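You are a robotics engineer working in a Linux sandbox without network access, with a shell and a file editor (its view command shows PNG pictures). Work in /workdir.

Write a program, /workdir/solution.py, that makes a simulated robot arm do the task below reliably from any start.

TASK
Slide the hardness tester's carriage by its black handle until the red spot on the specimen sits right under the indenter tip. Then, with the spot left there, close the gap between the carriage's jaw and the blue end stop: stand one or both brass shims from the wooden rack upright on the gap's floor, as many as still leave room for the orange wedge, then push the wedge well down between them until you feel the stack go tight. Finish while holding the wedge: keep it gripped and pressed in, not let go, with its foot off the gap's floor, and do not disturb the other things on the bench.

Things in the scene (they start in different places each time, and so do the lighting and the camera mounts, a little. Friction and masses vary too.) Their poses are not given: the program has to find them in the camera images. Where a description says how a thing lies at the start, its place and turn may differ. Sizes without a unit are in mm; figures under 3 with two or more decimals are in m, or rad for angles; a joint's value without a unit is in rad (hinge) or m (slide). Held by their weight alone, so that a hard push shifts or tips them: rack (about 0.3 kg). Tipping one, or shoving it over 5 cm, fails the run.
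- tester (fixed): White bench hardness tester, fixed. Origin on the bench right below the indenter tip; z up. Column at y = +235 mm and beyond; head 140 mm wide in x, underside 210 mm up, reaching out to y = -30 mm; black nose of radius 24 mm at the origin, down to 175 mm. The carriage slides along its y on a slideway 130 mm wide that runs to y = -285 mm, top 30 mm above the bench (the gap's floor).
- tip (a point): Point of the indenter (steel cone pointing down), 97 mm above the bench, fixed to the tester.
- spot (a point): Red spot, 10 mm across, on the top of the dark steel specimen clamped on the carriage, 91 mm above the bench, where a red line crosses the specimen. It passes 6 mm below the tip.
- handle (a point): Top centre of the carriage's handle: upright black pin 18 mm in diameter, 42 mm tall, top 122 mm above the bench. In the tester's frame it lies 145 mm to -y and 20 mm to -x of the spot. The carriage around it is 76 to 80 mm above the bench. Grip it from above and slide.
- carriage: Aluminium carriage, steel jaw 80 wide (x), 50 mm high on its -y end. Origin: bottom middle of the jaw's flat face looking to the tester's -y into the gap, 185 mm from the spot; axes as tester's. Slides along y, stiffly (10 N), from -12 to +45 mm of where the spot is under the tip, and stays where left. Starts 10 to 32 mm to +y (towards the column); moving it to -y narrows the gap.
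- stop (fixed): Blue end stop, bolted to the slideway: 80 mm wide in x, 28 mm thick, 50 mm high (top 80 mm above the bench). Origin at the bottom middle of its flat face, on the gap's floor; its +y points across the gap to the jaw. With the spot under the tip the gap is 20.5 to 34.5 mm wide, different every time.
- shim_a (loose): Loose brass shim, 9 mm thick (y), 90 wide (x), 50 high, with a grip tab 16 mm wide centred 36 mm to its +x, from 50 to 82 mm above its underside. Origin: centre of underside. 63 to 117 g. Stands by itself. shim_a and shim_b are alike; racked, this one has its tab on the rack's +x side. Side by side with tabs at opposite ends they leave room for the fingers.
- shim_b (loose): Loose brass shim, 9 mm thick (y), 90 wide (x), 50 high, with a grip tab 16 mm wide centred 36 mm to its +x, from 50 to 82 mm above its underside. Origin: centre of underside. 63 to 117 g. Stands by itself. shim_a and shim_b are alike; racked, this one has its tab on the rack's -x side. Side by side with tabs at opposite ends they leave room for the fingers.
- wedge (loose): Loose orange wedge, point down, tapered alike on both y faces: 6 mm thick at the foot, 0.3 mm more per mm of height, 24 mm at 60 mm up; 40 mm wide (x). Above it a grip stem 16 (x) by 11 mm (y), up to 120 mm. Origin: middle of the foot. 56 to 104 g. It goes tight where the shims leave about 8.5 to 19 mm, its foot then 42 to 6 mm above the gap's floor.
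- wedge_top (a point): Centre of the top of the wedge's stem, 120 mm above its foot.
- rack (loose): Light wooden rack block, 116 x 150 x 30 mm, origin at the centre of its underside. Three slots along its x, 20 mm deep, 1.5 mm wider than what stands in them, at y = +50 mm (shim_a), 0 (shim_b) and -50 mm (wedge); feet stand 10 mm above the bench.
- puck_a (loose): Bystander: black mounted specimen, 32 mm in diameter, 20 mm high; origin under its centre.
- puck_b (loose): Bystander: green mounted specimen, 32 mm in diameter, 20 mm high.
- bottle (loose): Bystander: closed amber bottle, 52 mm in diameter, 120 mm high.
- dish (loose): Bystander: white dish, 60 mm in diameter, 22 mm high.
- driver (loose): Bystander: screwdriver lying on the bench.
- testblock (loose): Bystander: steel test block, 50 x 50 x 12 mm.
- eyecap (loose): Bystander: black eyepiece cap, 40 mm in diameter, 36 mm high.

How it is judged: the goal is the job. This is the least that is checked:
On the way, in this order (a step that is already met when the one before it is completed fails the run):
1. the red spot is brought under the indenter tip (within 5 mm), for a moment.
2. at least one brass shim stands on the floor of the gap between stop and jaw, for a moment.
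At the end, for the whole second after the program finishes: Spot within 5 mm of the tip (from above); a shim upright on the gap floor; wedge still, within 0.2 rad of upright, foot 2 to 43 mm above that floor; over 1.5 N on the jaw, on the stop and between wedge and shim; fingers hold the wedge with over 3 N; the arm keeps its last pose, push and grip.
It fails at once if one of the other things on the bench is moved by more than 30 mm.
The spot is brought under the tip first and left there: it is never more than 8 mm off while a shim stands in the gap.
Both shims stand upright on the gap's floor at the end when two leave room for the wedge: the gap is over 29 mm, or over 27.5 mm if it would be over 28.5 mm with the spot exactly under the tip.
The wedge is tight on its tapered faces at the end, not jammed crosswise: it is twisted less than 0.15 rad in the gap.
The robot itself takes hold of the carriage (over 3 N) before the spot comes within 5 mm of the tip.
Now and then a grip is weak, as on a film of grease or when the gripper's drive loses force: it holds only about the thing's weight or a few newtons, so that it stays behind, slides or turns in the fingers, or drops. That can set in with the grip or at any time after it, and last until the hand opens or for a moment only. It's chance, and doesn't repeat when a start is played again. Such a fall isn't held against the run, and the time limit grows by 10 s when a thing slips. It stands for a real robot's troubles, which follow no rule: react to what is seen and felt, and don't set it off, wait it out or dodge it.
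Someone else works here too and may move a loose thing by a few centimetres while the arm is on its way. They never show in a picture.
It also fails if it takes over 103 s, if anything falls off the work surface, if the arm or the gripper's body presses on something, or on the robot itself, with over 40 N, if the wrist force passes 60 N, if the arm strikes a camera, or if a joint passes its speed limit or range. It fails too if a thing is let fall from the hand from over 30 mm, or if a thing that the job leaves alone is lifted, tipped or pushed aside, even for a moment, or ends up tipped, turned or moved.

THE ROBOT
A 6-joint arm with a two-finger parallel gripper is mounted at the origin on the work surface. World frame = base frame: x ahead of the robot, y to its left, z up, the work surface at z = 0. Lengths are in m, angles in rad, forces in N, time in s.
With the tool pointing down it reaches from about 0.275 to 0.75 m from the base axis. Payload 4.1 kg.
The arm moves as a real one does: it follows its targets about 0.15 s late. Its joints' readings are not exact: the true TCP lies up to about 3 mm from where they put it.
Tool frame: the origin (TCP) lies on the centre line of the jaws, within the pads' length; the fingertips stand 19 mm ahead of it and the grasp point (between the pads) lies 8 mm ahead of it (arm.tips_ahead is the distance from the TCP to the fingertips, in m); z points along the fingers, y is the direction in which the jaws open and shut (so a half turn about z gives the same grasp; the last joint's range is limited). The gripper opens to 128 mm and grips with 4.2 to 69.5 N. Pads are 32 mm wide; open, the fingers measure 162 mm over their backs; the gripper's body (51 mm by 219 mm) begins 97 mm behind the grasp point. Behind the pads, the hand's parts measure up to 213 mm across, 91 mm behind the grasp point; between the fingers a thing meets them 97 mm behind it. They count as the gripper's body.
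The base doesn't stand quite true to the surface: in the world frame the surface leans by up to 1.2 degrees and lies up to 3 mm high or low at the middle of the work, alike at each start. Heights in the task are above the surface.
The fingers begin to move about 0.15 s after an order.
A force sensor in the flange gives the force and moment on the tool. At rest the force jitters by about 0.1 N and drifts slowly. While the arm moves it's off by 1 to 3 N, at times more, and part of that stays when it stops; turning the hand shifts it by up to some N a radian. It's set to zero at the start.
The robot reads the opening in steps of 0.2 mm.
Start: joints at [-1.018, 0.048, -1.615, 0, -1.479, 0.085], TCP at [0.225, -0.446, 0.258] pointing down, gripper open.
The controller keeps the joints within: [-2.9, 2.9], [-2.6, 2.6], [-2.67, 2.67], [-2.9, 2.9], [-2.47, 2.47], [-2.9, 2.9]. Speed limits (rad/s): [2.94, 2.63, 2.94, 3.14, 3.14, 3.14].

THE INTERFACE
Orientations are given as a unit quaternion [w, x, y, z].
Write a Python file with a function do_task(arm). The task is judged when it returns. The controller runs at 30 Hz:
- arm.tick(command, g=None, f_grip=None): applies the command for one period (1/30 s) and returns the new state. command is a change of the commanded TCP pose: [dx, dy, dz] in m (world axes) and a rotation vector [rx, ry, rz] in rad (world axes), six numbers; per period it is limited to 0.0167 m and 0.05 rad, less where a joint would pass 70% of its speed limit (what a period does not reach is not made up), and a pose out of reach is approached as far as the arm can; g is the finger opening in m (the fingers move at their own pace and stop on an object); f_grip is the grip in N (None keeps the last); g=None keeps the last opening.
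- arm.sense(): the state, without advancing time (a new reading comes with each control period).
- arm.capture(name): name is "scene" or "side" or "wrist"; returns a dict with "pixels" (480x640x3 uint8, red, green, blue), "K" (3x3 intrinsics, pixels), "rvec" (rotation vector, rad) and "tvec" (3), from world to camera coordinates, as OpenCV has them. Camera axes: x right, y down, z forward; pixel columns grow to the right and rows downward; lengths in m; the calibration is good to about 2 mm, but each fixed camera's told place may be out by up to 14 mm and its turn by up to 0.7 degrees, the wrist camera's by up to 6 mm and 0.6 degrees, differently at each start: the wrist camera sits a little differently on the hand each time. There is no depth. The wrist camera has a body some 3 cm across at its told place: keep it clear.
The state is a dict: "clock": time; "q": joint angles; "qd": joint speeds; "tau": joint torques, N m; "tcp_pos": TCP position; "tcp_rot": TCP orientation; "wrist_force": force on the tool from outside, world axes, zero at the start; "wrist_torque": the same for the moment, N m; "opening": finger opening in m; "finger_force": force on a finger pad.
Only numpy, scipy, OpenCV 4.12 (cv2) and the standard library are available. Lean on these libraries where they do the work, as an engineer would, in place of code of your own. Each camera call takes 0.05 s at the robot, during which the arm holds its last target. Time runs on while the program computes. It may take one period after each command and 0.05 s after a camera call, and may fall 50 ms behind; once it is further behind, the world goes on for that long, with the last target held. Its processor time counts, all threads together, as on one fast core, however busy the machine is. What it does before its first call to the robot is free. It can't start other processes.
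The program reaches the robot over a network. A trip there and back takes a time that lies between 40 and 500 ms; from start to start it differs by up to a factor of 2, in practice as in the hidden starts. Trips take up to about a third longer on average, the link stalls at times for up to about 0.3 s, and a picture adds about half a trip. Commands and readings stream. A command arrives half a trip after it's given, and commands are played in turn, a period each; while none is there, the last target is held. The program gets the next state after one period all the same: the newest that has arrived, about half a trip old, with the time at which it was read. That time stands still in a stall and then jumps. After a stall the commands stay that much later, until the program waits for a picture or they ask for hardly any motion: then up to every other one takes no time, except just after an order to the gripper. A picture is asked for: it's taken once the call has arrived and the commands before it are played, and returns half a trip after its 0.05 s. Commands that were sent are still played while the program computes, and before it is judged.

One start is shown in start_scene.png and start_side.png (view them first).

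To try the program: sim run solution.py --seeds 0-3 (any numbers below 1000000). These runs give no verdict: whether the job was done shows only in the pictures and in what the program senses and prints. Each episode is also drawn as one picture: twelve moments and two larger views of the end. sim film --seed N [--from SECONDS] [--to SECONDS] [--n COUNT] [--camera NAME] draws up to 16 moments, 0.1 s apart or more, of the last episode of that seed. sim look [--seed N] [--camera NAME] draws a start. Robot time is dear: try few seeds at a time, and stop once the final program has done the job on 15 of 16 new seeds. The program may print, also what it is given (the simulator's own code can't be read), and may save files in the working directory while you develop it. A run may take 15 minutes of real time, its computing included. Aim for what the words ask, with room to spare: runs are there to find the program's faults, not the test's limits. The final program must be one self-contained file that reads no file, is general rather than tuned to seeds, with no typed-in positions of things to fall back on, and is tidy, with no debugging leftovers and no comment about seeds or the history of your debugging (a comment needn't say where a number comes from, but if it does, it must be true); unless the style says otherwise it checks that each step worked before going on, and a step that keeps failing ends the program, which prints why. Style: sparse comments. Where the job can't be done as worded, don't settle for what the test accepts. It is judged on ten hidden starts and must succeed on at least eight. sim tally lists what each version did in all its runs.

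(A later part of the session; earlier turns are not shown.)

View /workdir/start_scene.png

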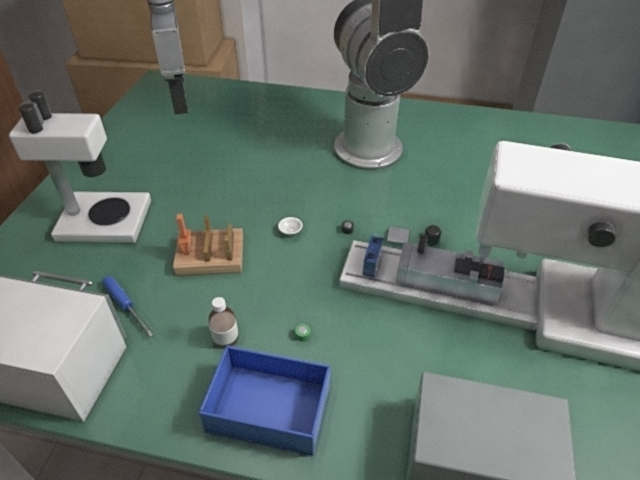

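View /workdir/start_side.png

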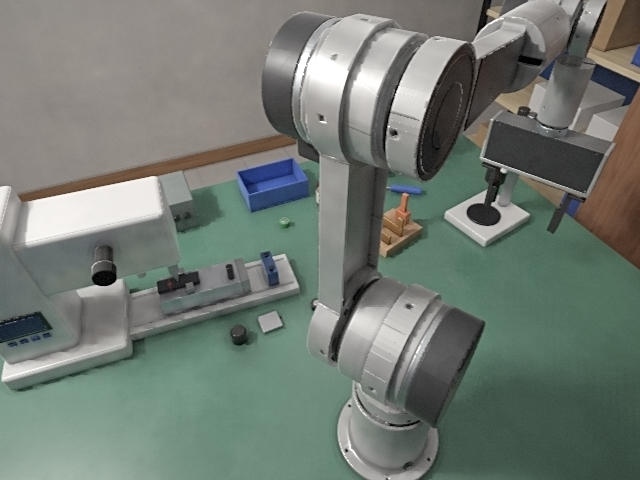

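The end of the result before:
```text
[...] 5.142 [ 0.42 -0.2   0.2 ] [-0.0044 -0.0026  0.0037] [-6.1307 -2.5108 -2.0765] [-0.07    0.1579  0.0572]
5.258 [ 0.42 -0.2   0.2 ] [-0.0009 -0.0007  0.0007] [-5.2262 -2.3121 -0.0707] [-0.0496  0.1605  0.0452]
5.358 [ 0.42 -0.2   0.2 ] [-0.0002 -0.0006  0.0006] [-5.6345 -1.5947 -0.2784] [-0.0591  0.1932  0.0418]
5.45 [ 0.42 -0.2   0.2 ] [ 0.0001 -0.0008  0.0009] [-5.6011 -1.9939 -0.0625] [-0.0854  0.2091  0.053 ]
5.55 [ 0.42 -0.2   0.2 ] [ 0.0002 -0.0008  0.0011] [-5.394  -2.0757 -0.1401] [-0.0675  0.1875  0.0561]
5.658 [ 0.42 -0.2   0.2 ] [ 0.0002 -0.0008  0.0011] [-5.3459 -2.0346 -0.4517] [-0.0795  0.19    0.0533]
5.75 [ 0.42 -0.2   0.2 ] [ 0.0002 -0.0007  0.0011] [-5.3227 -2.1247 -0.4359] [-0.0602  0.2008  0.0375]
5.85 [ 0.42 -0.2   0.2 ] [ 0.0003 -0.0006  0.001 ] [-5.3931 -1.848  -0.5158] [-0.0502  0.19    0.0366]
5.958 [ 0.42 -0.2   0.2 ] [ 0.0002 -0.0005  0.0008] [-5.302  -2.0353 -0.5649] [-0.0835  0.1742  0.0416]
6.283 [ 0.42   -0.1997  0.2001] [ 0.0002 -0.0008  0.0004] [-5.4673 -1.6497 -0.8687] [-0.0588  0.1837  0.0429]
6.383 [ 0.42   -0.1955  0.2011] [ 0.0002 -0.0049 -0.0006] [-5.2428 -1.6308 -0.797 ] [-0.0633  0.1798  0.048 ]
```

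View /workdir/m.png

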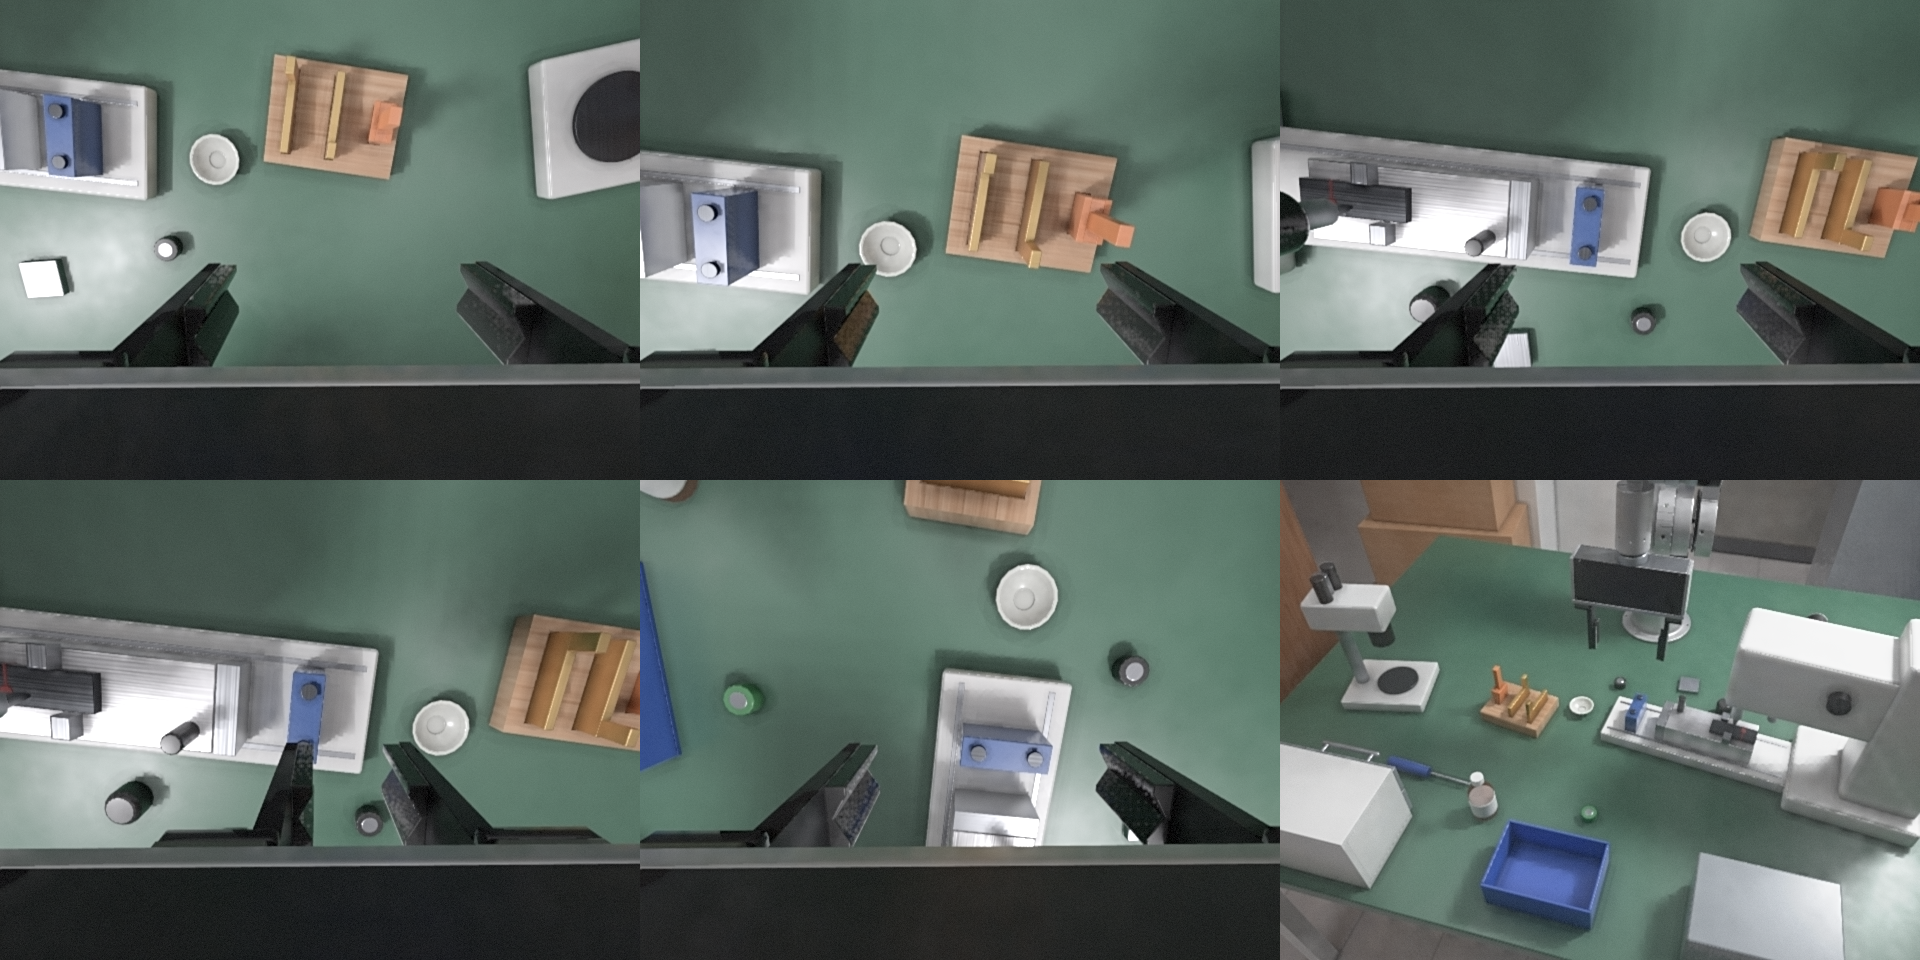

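```bash
cd /workdir; python3 -c "
import cv2,numpy as np,pickle
D,L=pickle.load(open('d/ex0.pkl','rb'))
I=[c['pixels'][...,::-1] for n,c,s in D]
z=lambda i,x,y,w,h,k:cv2.resize(I[i][y:y+h,x:x+w],None,fx=k,fy=k,interpolation=cv2.INTER_CUBIC)
cv2.imwrite('m.png',np.vstack([z(5,0,110,400,190,4),z(8,0,110,400,190,4)]))
cv2.imwrite('m2.png',np.vstack([z(4,280,120,240,170,6),z(3,150,240,360,140,4)]))
"
```

View /workdir/m.png

View /workdir/m2.png

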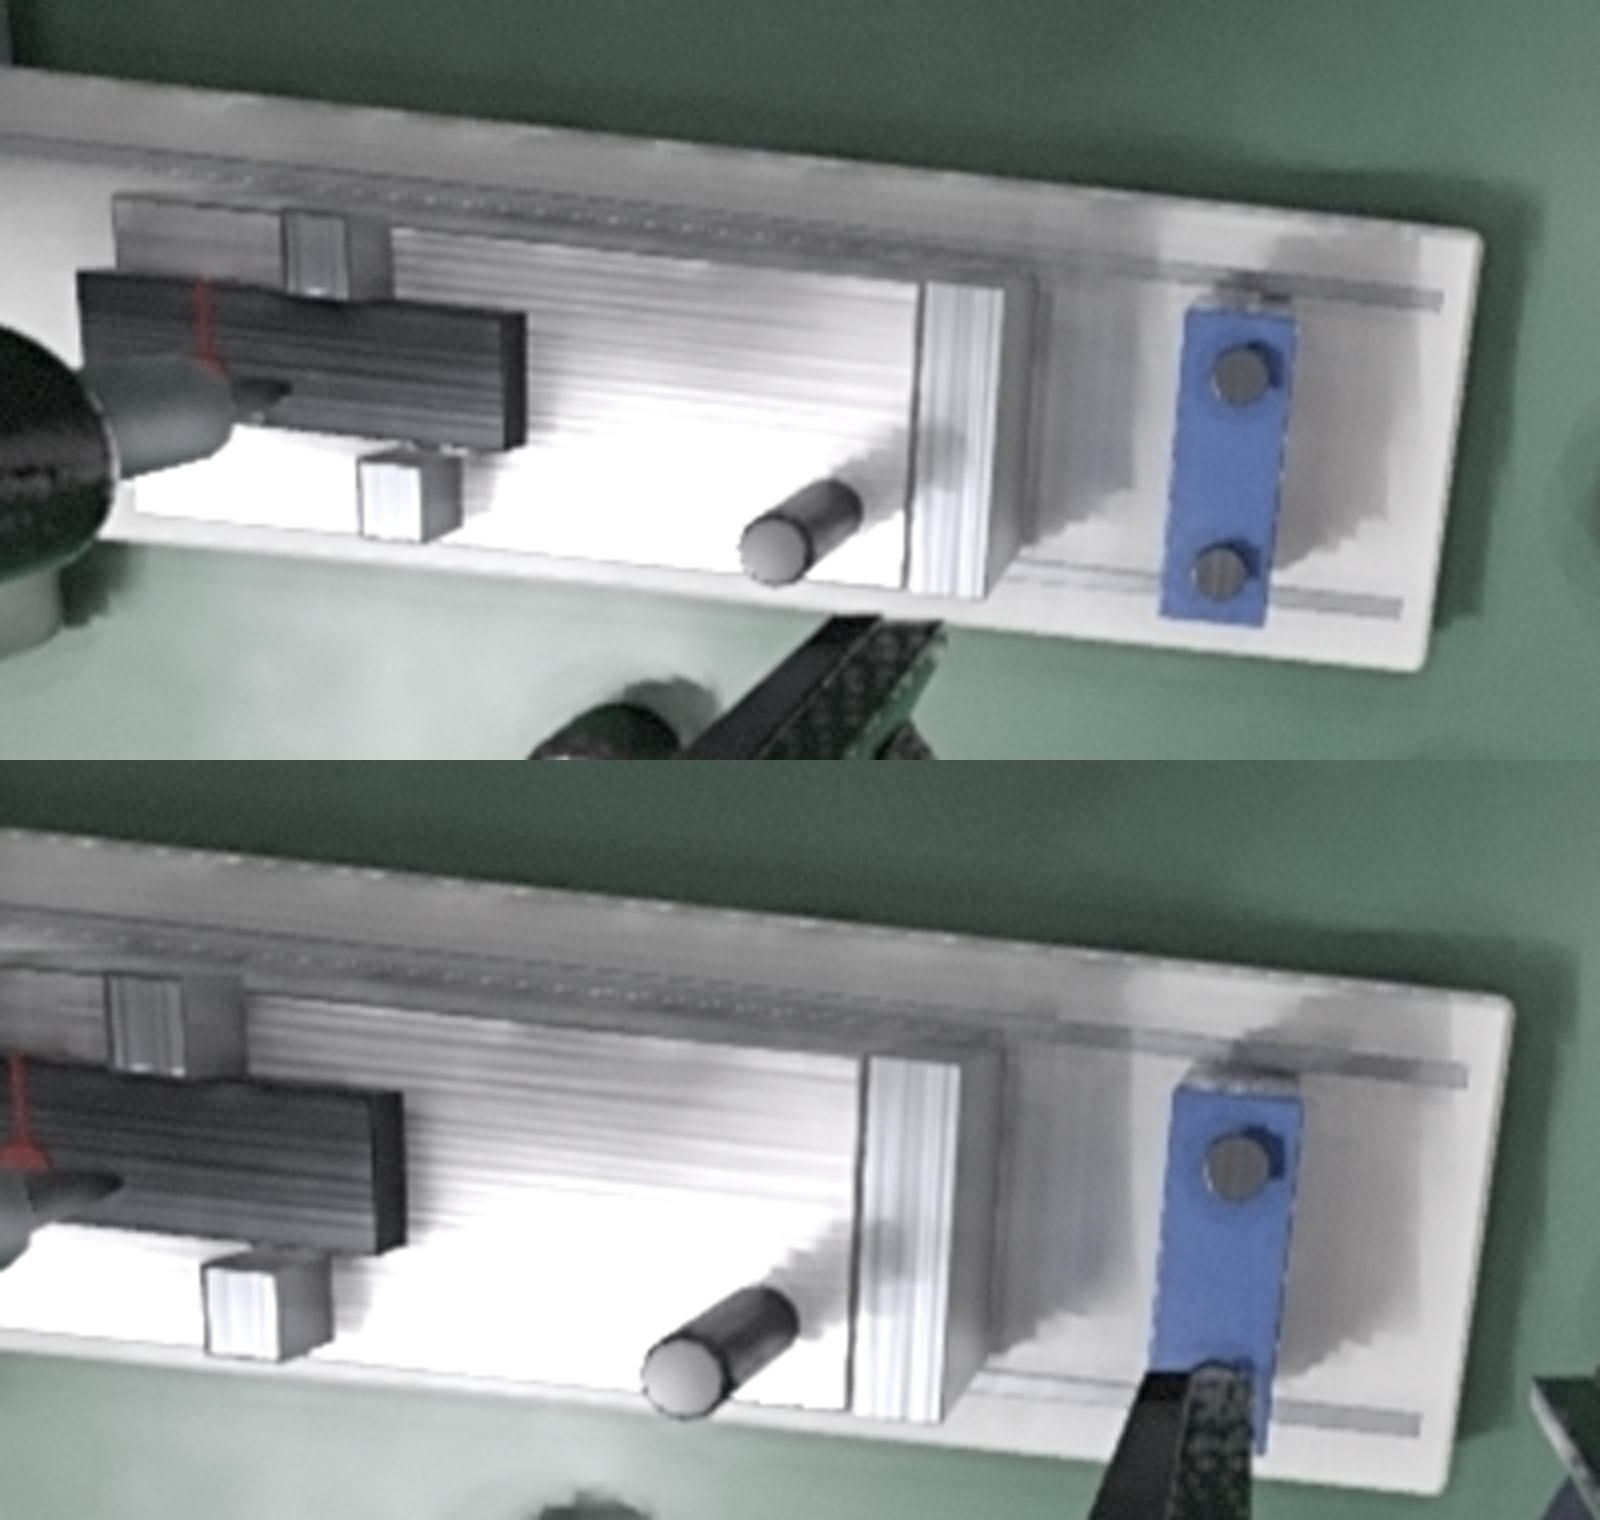

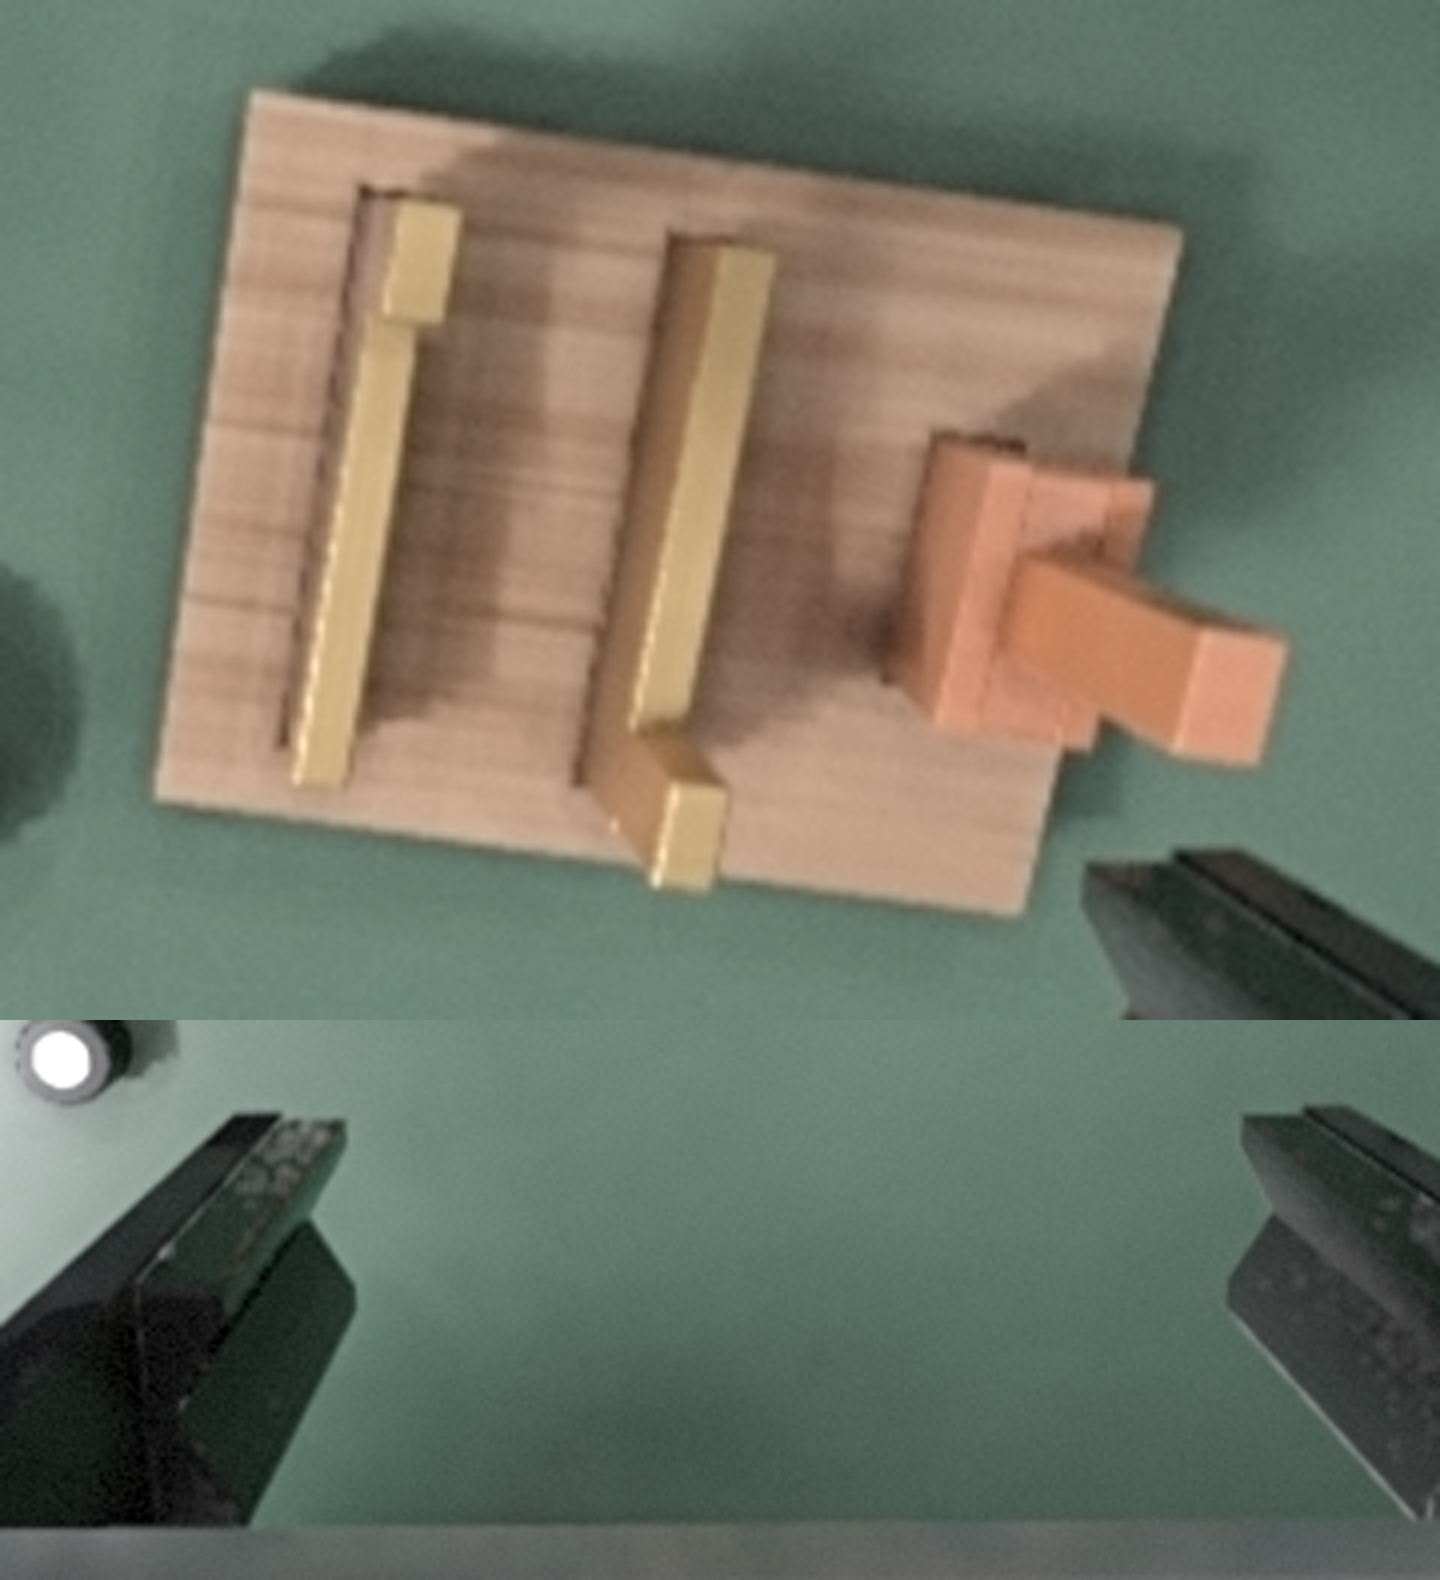

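```bash
cd /workdir; cat > ex1.py <<'E'
import numpy as np, pickle, cv2, glob
from scipy.spatial.transform import Rotation as Rot
def rq(q): return Rot.from_quat([q[1],q[2],q[3],q[0]])
def do_task(arm):
    s=arm.sense(); D=[]
    def cap(n):
        c=arm.capture(n); s=arm.sense(); D.append((n,c,s))
    for n in('scene','side','wrist'):cap(n)
    P=[np.array(s['tcp_pos']),rq(s['tcp_rot'])]
    def go(p,yaw,T,g=None,tilt=0):
        R=Rot.from_euler('xyz',[np.pi,tilt,yaw])
        p=np.array(p);n=int(T*30);p0,R0=P;w=(R*R0.inv()).as_rotvec();u0=0
        for i in range(1,n+1):
            t=i/n;u=t*t*(3-2*t)
            s=arm.tick(np.r_[(p-p0),w]*(u-u0),g=g);u0=u
        for i in range(15): arm.tick(np.zeros(6))
        P[:]=p,R
        cap('wrist')
    go([0.36,-0.22,0.28],0,2)
    go([0.44,-0.2,0.18],0,1.2)
    go([0.44,-0.05,0.25],0,1.2)
    go([0.44,-0.02,0.17],0,1)
    go([0.50,-0.05,0.19],0,1,tilt=.25,g=.08)
    go([0.48,-0.0,0.18],-1.57,2,g=.128)
    go([0.48,0.03,0.18],-1.57,1,g=.04)
    pickle.dump(D,open('d/ex1_%d.pkl'%len(glob.glob('d/ex1_*')),'wb'))
E
for s in 1 3 4; do sim run ex1.py --seeds $s; done; ls d;python3 -c "
import cv2,numpy as np,pickle
R=[]
for k in range(3):
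  D=pickle.load(open(f'd/ex1_{k}.pkl','rb'))
  I=[c['pixels'][:380,:,::-1] for n,c,s in D]
  R.append(np.vstack([I[4],I[6],I[7],I[9]]))
  print([round(s['clock'],2) for n,c,s in D],D[2][1]['K'])
cv2.imwrite('m.png',np.hstack(R))"
```

View /workdir/m.png

```text
seed 1: ran (16.09 s)
  peaks (forces smoothed over 0.04 s; joint_speed as a share of its limit): {'wrist_N': 0.85, 'joint_speed': 0.39}
seed 1 drawn, picture: /workdir/pics/film_2_1.png
1 run
seed 3: ran (16.78 s)
  peaks (forces smoothed over 0.04 s; joint_speed as a share of its limit): {'wrist_N': 0.8, 'joint_speed': 0.39}
seed 3 drawn, picture: /workdir/pics/film_3_3.png
1 run
seed 4: ran (16.02 s)
  peaks (forces smoothed over 0.04 s; joint_speed as a share of its limit): {'wrist_N': 1.28, 'joint_speed': 0.39}
seed 4 drawn, picture: /workdir/pics/film_4_4.png
1 run
ex0.pkl
ex1_0.pkl
ex1_1.pkl
ex1_2.pkl
[0.13, 0.31, 0.49, 3.18, 5.08, 6.97, 8.68, 10.37, 13.06, 14.74] [[348.47551937   0.         320.37410697]
 [  0.         348.47551937 237.95956962]
 [  0.           0.           1.        ]]
[0.18, 0.43, 0.67, 3.43, 5.38, 7.32, 9.13, 10.91, 13.65, 15.43] [[348.47551937   0.         320.37410697]
 [  0.         348.47551937 237.95956962]
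 [  0.           0.           1.        ]]
[0.12, 0.29, 0.46, 3.16, 5.05, 6.93, 8.62, 10.31, 13.01, 14.69] [[348.47551937   0.         320.37410697]
 [  0.         348.47551937 237.95956962]
 [  0.           0.           1.        ]]
```

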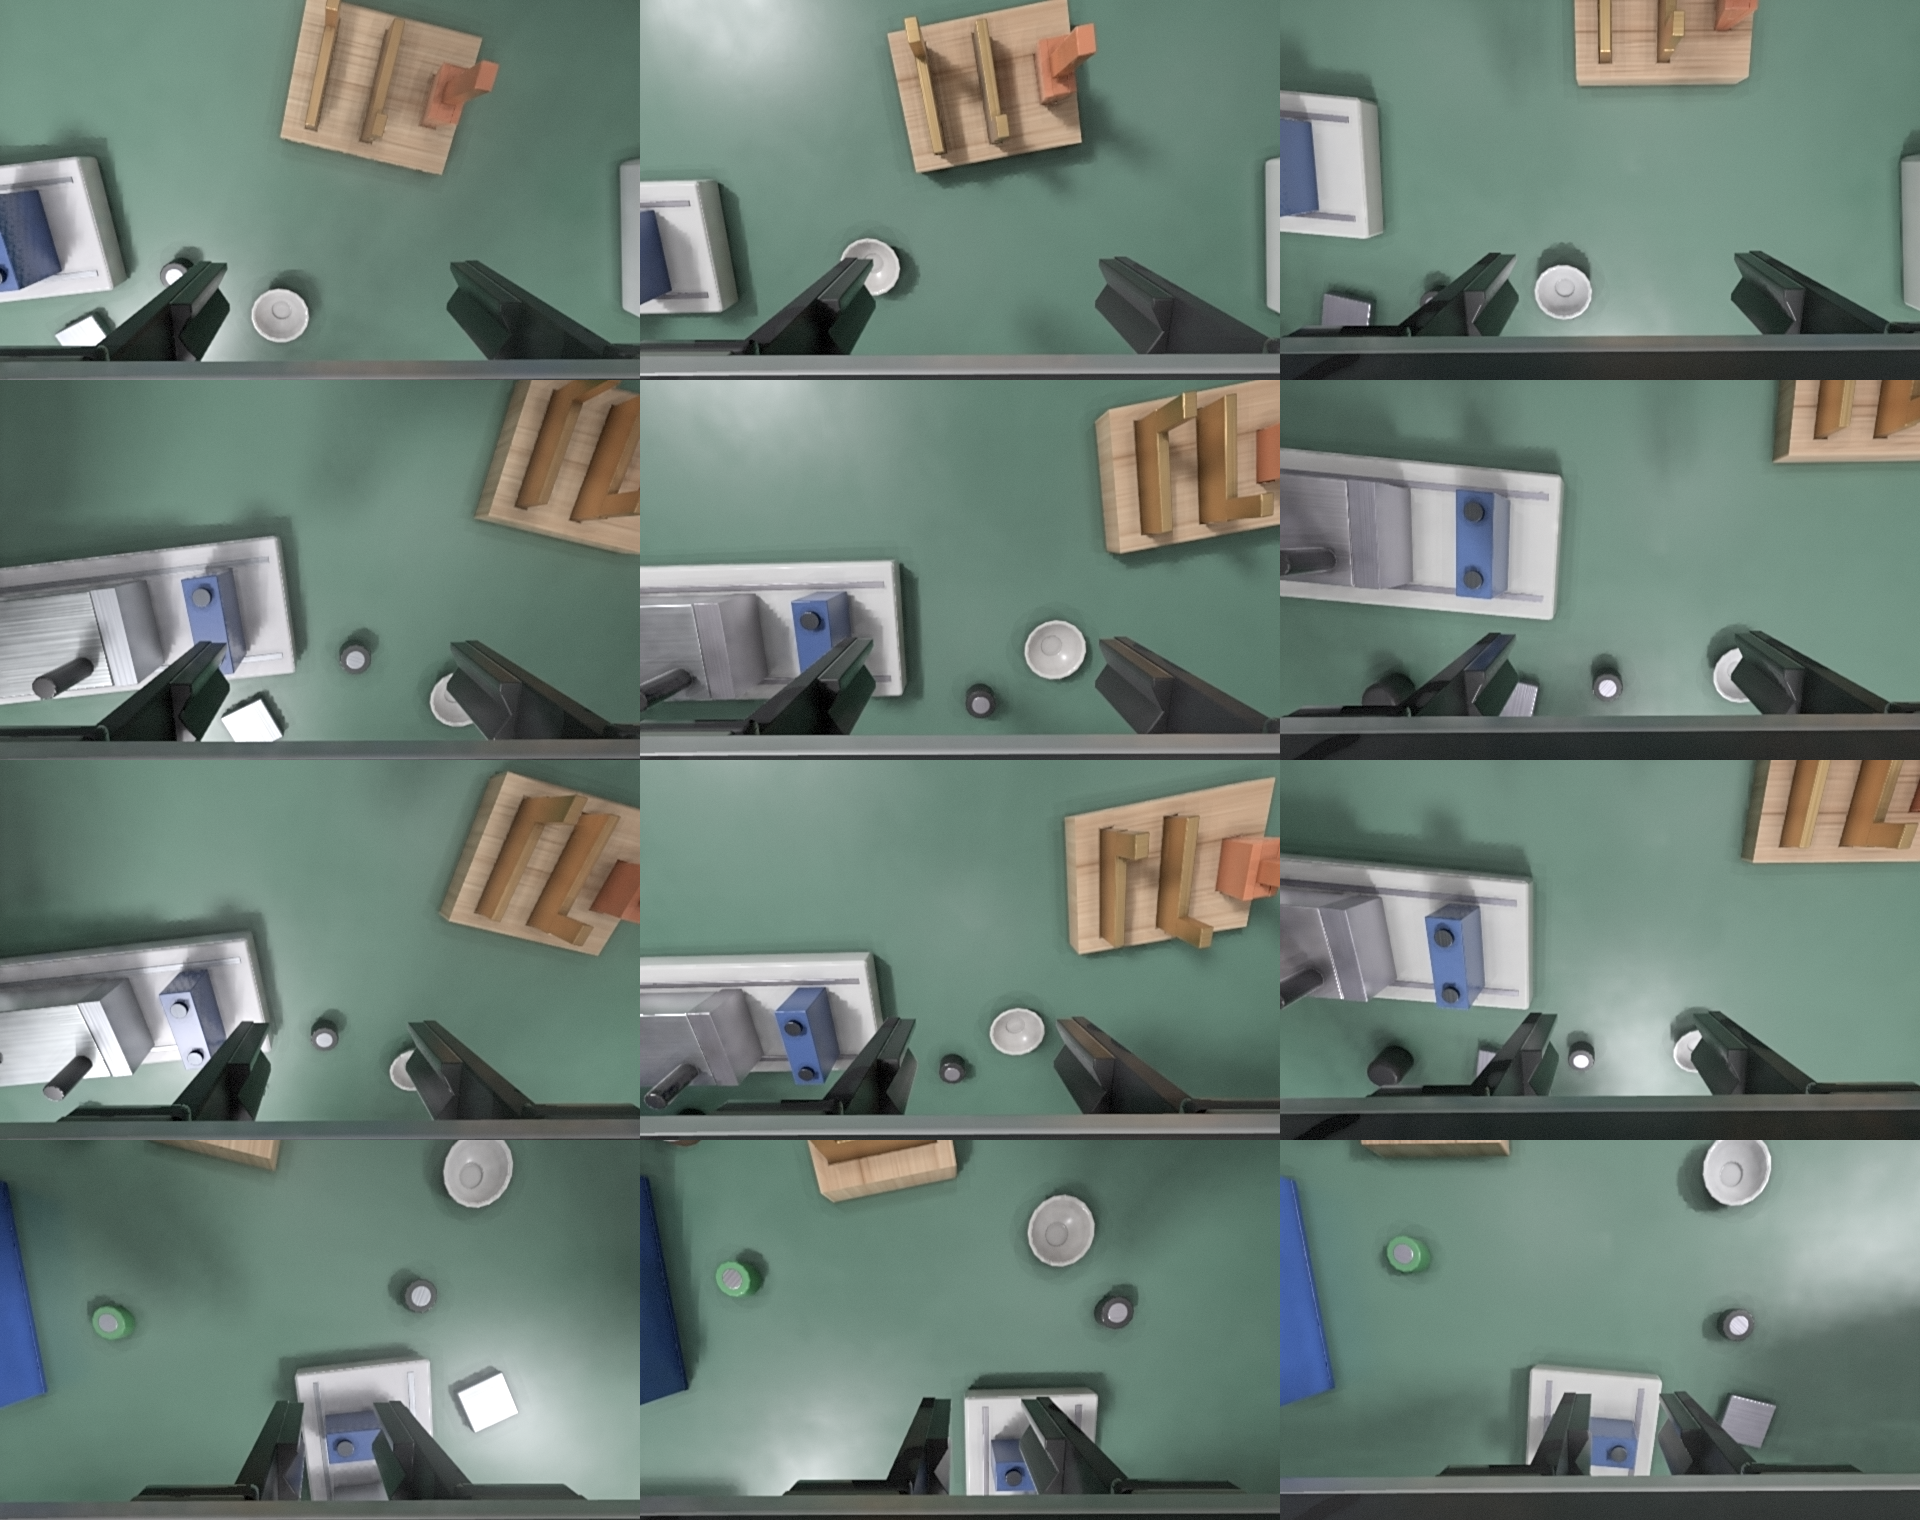

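```bash
cd /workdir; cat > vis.py <<'E'
import cv2
import numpy as np
from scipy.spatial.transform import Rotation

cv2.setNumThreads(1)

# Lengths are in mm and angles in rad, except in the calls to the arm.
FLOOR, WALL_TOP, JAW_Y, STOP_THICK = 30.0, 80.0, -185.0, 28.0
SHIM_THICK, TAB_X, TAB_TOP, WEDGE_TOP = 9.0, 36.0, 82.0, 120.0
TIPS = 19.0
SLOTS = {"shim_a": (0, 50, 10, 0), "shim_b": (0, 0, 10, np.pi), "wedge": (0, -50, 10, 0)}
LUMA, GREEN, BLUE, WARM, RED = range(5)
CHANNELS = np.float32([[.3, .59, .11], [-.5, 1, -.5], [-1, 0, 1], [1, 0, -1], [1, -1, 0]])


class Failure(Exception):
    pass


def pose(x=0.0, y=0.0, z=0.0, yaw=0.0, rx=0.0, ry=0.0):
    T = np.eye(4)
    c, s = np.cos(yaw), np.sin(yaw)
    T[:2, :2] = [[c, -s], [s, c]]
    if rx or ry:
        T[:3, :3] = cv2.Rodrigues(np.array([rx, ry, 0.0]))[0] @ T[:3, :3]
    T[:3, 3] = x, y, z
    return T


def apply(T, points):
    return np.asarray(points, float) @ T[:3, :3].T + T[:3, 3]


def inv(T):
    return np.linalg.inv(T)


def yaw_of(T):
    return np.arctan2(T[1, 0], T[0, 0])


def tcp_of(state):
    T = np.eye(4)
    T[:3, :3] = Rotation.from_quat(np.roll(state["tcp_rot"], -1)).as_matrix()
    T[:3, 3] = 1000 * np.asarray(state["tcp_pos"])
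    return T


class View:
    def __init__(self, shot, state, on_wrist=True):
        self.image = np.float32(shot["pixels"]) @ CHANNELS.T
        self.K = np.asarray(shot["K"], float)
        self.told = np.eye(4)
        self.told[:3, :3] = cv2.Rodrigues(np.asarray(shot["rvec"], float))[0]
        self.told[:3, 3] = 1000 * np.asarray(shot["tvec"], float).ravel()
        self.tool = tcp_of(state)
        self.opening = 1000 * state["opening"]
        self.on_wrist = on_wrist

    def project(self, T, points):
        p = apply(T, points)
        return p[..., :2] / np.maximum(p[..., 2:], 1.0) * np.diag(self.K)[:2] + self.K[:2, 2]

    def sample(self, uv):
        flat = np.float32(uv).reshape(-1, uv.shape[-2], 2)
        out = np.concatenate([cv2.remap(self.image, flat[i:i + 30000], None, cv2.INTER_LINEAR)
                              for i in range(0, len(flat), 30000)])
        return out.reshape(uv.shape[:-1] + (len(CHANNELS),))

    @staticmethod
    def inside(uv, margin=0):
        return np.all((uv > margin) & (uv < np.array([639, 479]) - margin), axis=-1)


class Solid:
    """A block, maybe tapered in y or rounded. `cue` is the (channel, sign) in which it outdoes its background."""
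    FACES = [(0, 2, 3, 1), (4, 5, 7, 6), (0, 1, 5, 4), (2, 6, 7, 3), (0, 4, 6, 2), (1, 3, 7, 5)]
    EDGES = [(a, a | b) for a in range(8) for b in (1, 2, 4) if not a & b]

    def __init__(self, body, x, y, z, cue=None, top_y=None, radius=0.0, edges="all"):
        self.body, self.cue, self.radius = body, cue, radius
        v = np.array([[a, b, c] for c, ys in zip(z, (y, top_y or y)) for b in ys for a in x], float)
        self.centre = v.mean(0)
        n = np.array([np.cross(v[f[1]] - v[f[0]], v[f[2]] - v[f[0]]) for f in self.FACES])
        self.normals = n / np.linalg.norm(n, axis=1, keepdims=True)
        self.offsets = np.array([n @ v[f[0]] for n, f in zip(self.normals, self.FACES)])
        v = v - radius * np.sign(v - self.centre)
        self.edges = [(v[a], v[b], [i for i, f in enumerate(self.FACES) if a in f and b in f])
                      for a, b in self.EDGES if edges == "all" or (edges == "upper" and b > 3)]

    def hides(self, eye, points, grow):
        room = self.offsets + grow - self.normals @ eye
        rate = (points - eye) @ self.normals.T
        t = room / np.where(np.abs(rate) < 1e-9, 1e-9, rate)
        enter = np.where(rate < 0, t, 0).max(1)
        leave = np.where(rate >= 0, t, 1).min(1)
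        return enter < np.minimum(leave, 1)
E
cat > fit0.py <<'E'
import pickle,glob
from vis import *
np.set_printoptions(precision=3,suppress=True,linewidth=160)
for f in ['d/ex0.pkl']+sorted(glob.glob('d/ex1*')):
    D=pickle.load(open(f,'rb')); D=D[0] if 'ex0' in f else D
    n,c,s=D[3]; v=View(c,s); print((inv(v.tool)@inv(v.told))[:3].ravel(), v.opening)
    print([ (inv(View(c,s).tool)@inv(View(c,s).told))[:3,3] for n,c,s in D[4:] if n=='wrist'])
    T=v.told@v.tool
    im=cv2.resize(c['pixels'][230:390,130:550,::-1],None,fx=4,fy=4,interpolation=cv2.INTER_CUBIC)
    im=np.uint8(255*(im/255)**.6)
    o=v.opening/2
    for p in v.project(T,[[x,y*o,z] for x in(16,-16) for y in(1,-1) for z in(19,-3)]):
        cv2.circle(im,tuple(np.int32((p-[130,230]+.5)*4)),3,(0,0,255),-1)
    cv2.imwrite(f[:-4]+'_f.png',im)
cv2.imwrite('m.png',np.vstack([cv2.imread(f) for f in sorted(glob.glob('d/*_f.png'))[:3]]))
E
python3 fit0.py
```

View /workdir/m.png

```text
[  -0.      -0.973   -0.231   72.095    1.      -0.       0.     -14.296   -0.      -0.231    0.973 -174.156] 128.466
[array([  72.094,  -14.298, -174.192]), array([  72.097,  -14.239, -174.17 ]), array([  72.101,  -14.302, -174.178]), array([  72.09 ,  -14.306, -174.151])]
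[  -0.      -0.973   -0.231   72.046    1.      -0.001    0.     -14.194   -0.      -0.231    0.973 -174.17 ] 128.466
[array([  72.078,  -14.289, -174.18 ]), array([  72.101,  -14.308, -174.148]), array([  72.097,  -14.303, -174.081]), array([  71.649,  -14.306, -174.656]), array([  72.195,  -14.278, -174.175]), array([  72.093,  -14.3  , -174.157])]
[  -0.001   -0.973   -0.231   72.007    1.      -0.001    0.     -14.125   -0.      -0.231    0.973 -174.155] 128.466
[array([  72.065,  -14.259, -174.167]), array([  72.096,  -14.311, -174.16 ]), array([  72.089,  -14.3  , -174.08 ]), array([  71.532,  -14.379, -174.84 ]), array([  72.223,  -14.263, -174.214]), array([  72.102,  -14.311, -174.186])]
[  -0.001   -0.973   -0.231   72.02     1.      -0.001    0.     -14.132   -0.      -0.231    0.973 -174.169] 128.466
[array([  72.078,  -14.301, -173.467]), array([  72.104,  -14.298, -174.169]), array([  72.091,  -14.301, -174.093]), array([  71.659,  -14.306, -174.632]), array([  72.196,  -14.272, -174.186]), array([  72.098,  -14.295, -174.163])]
```

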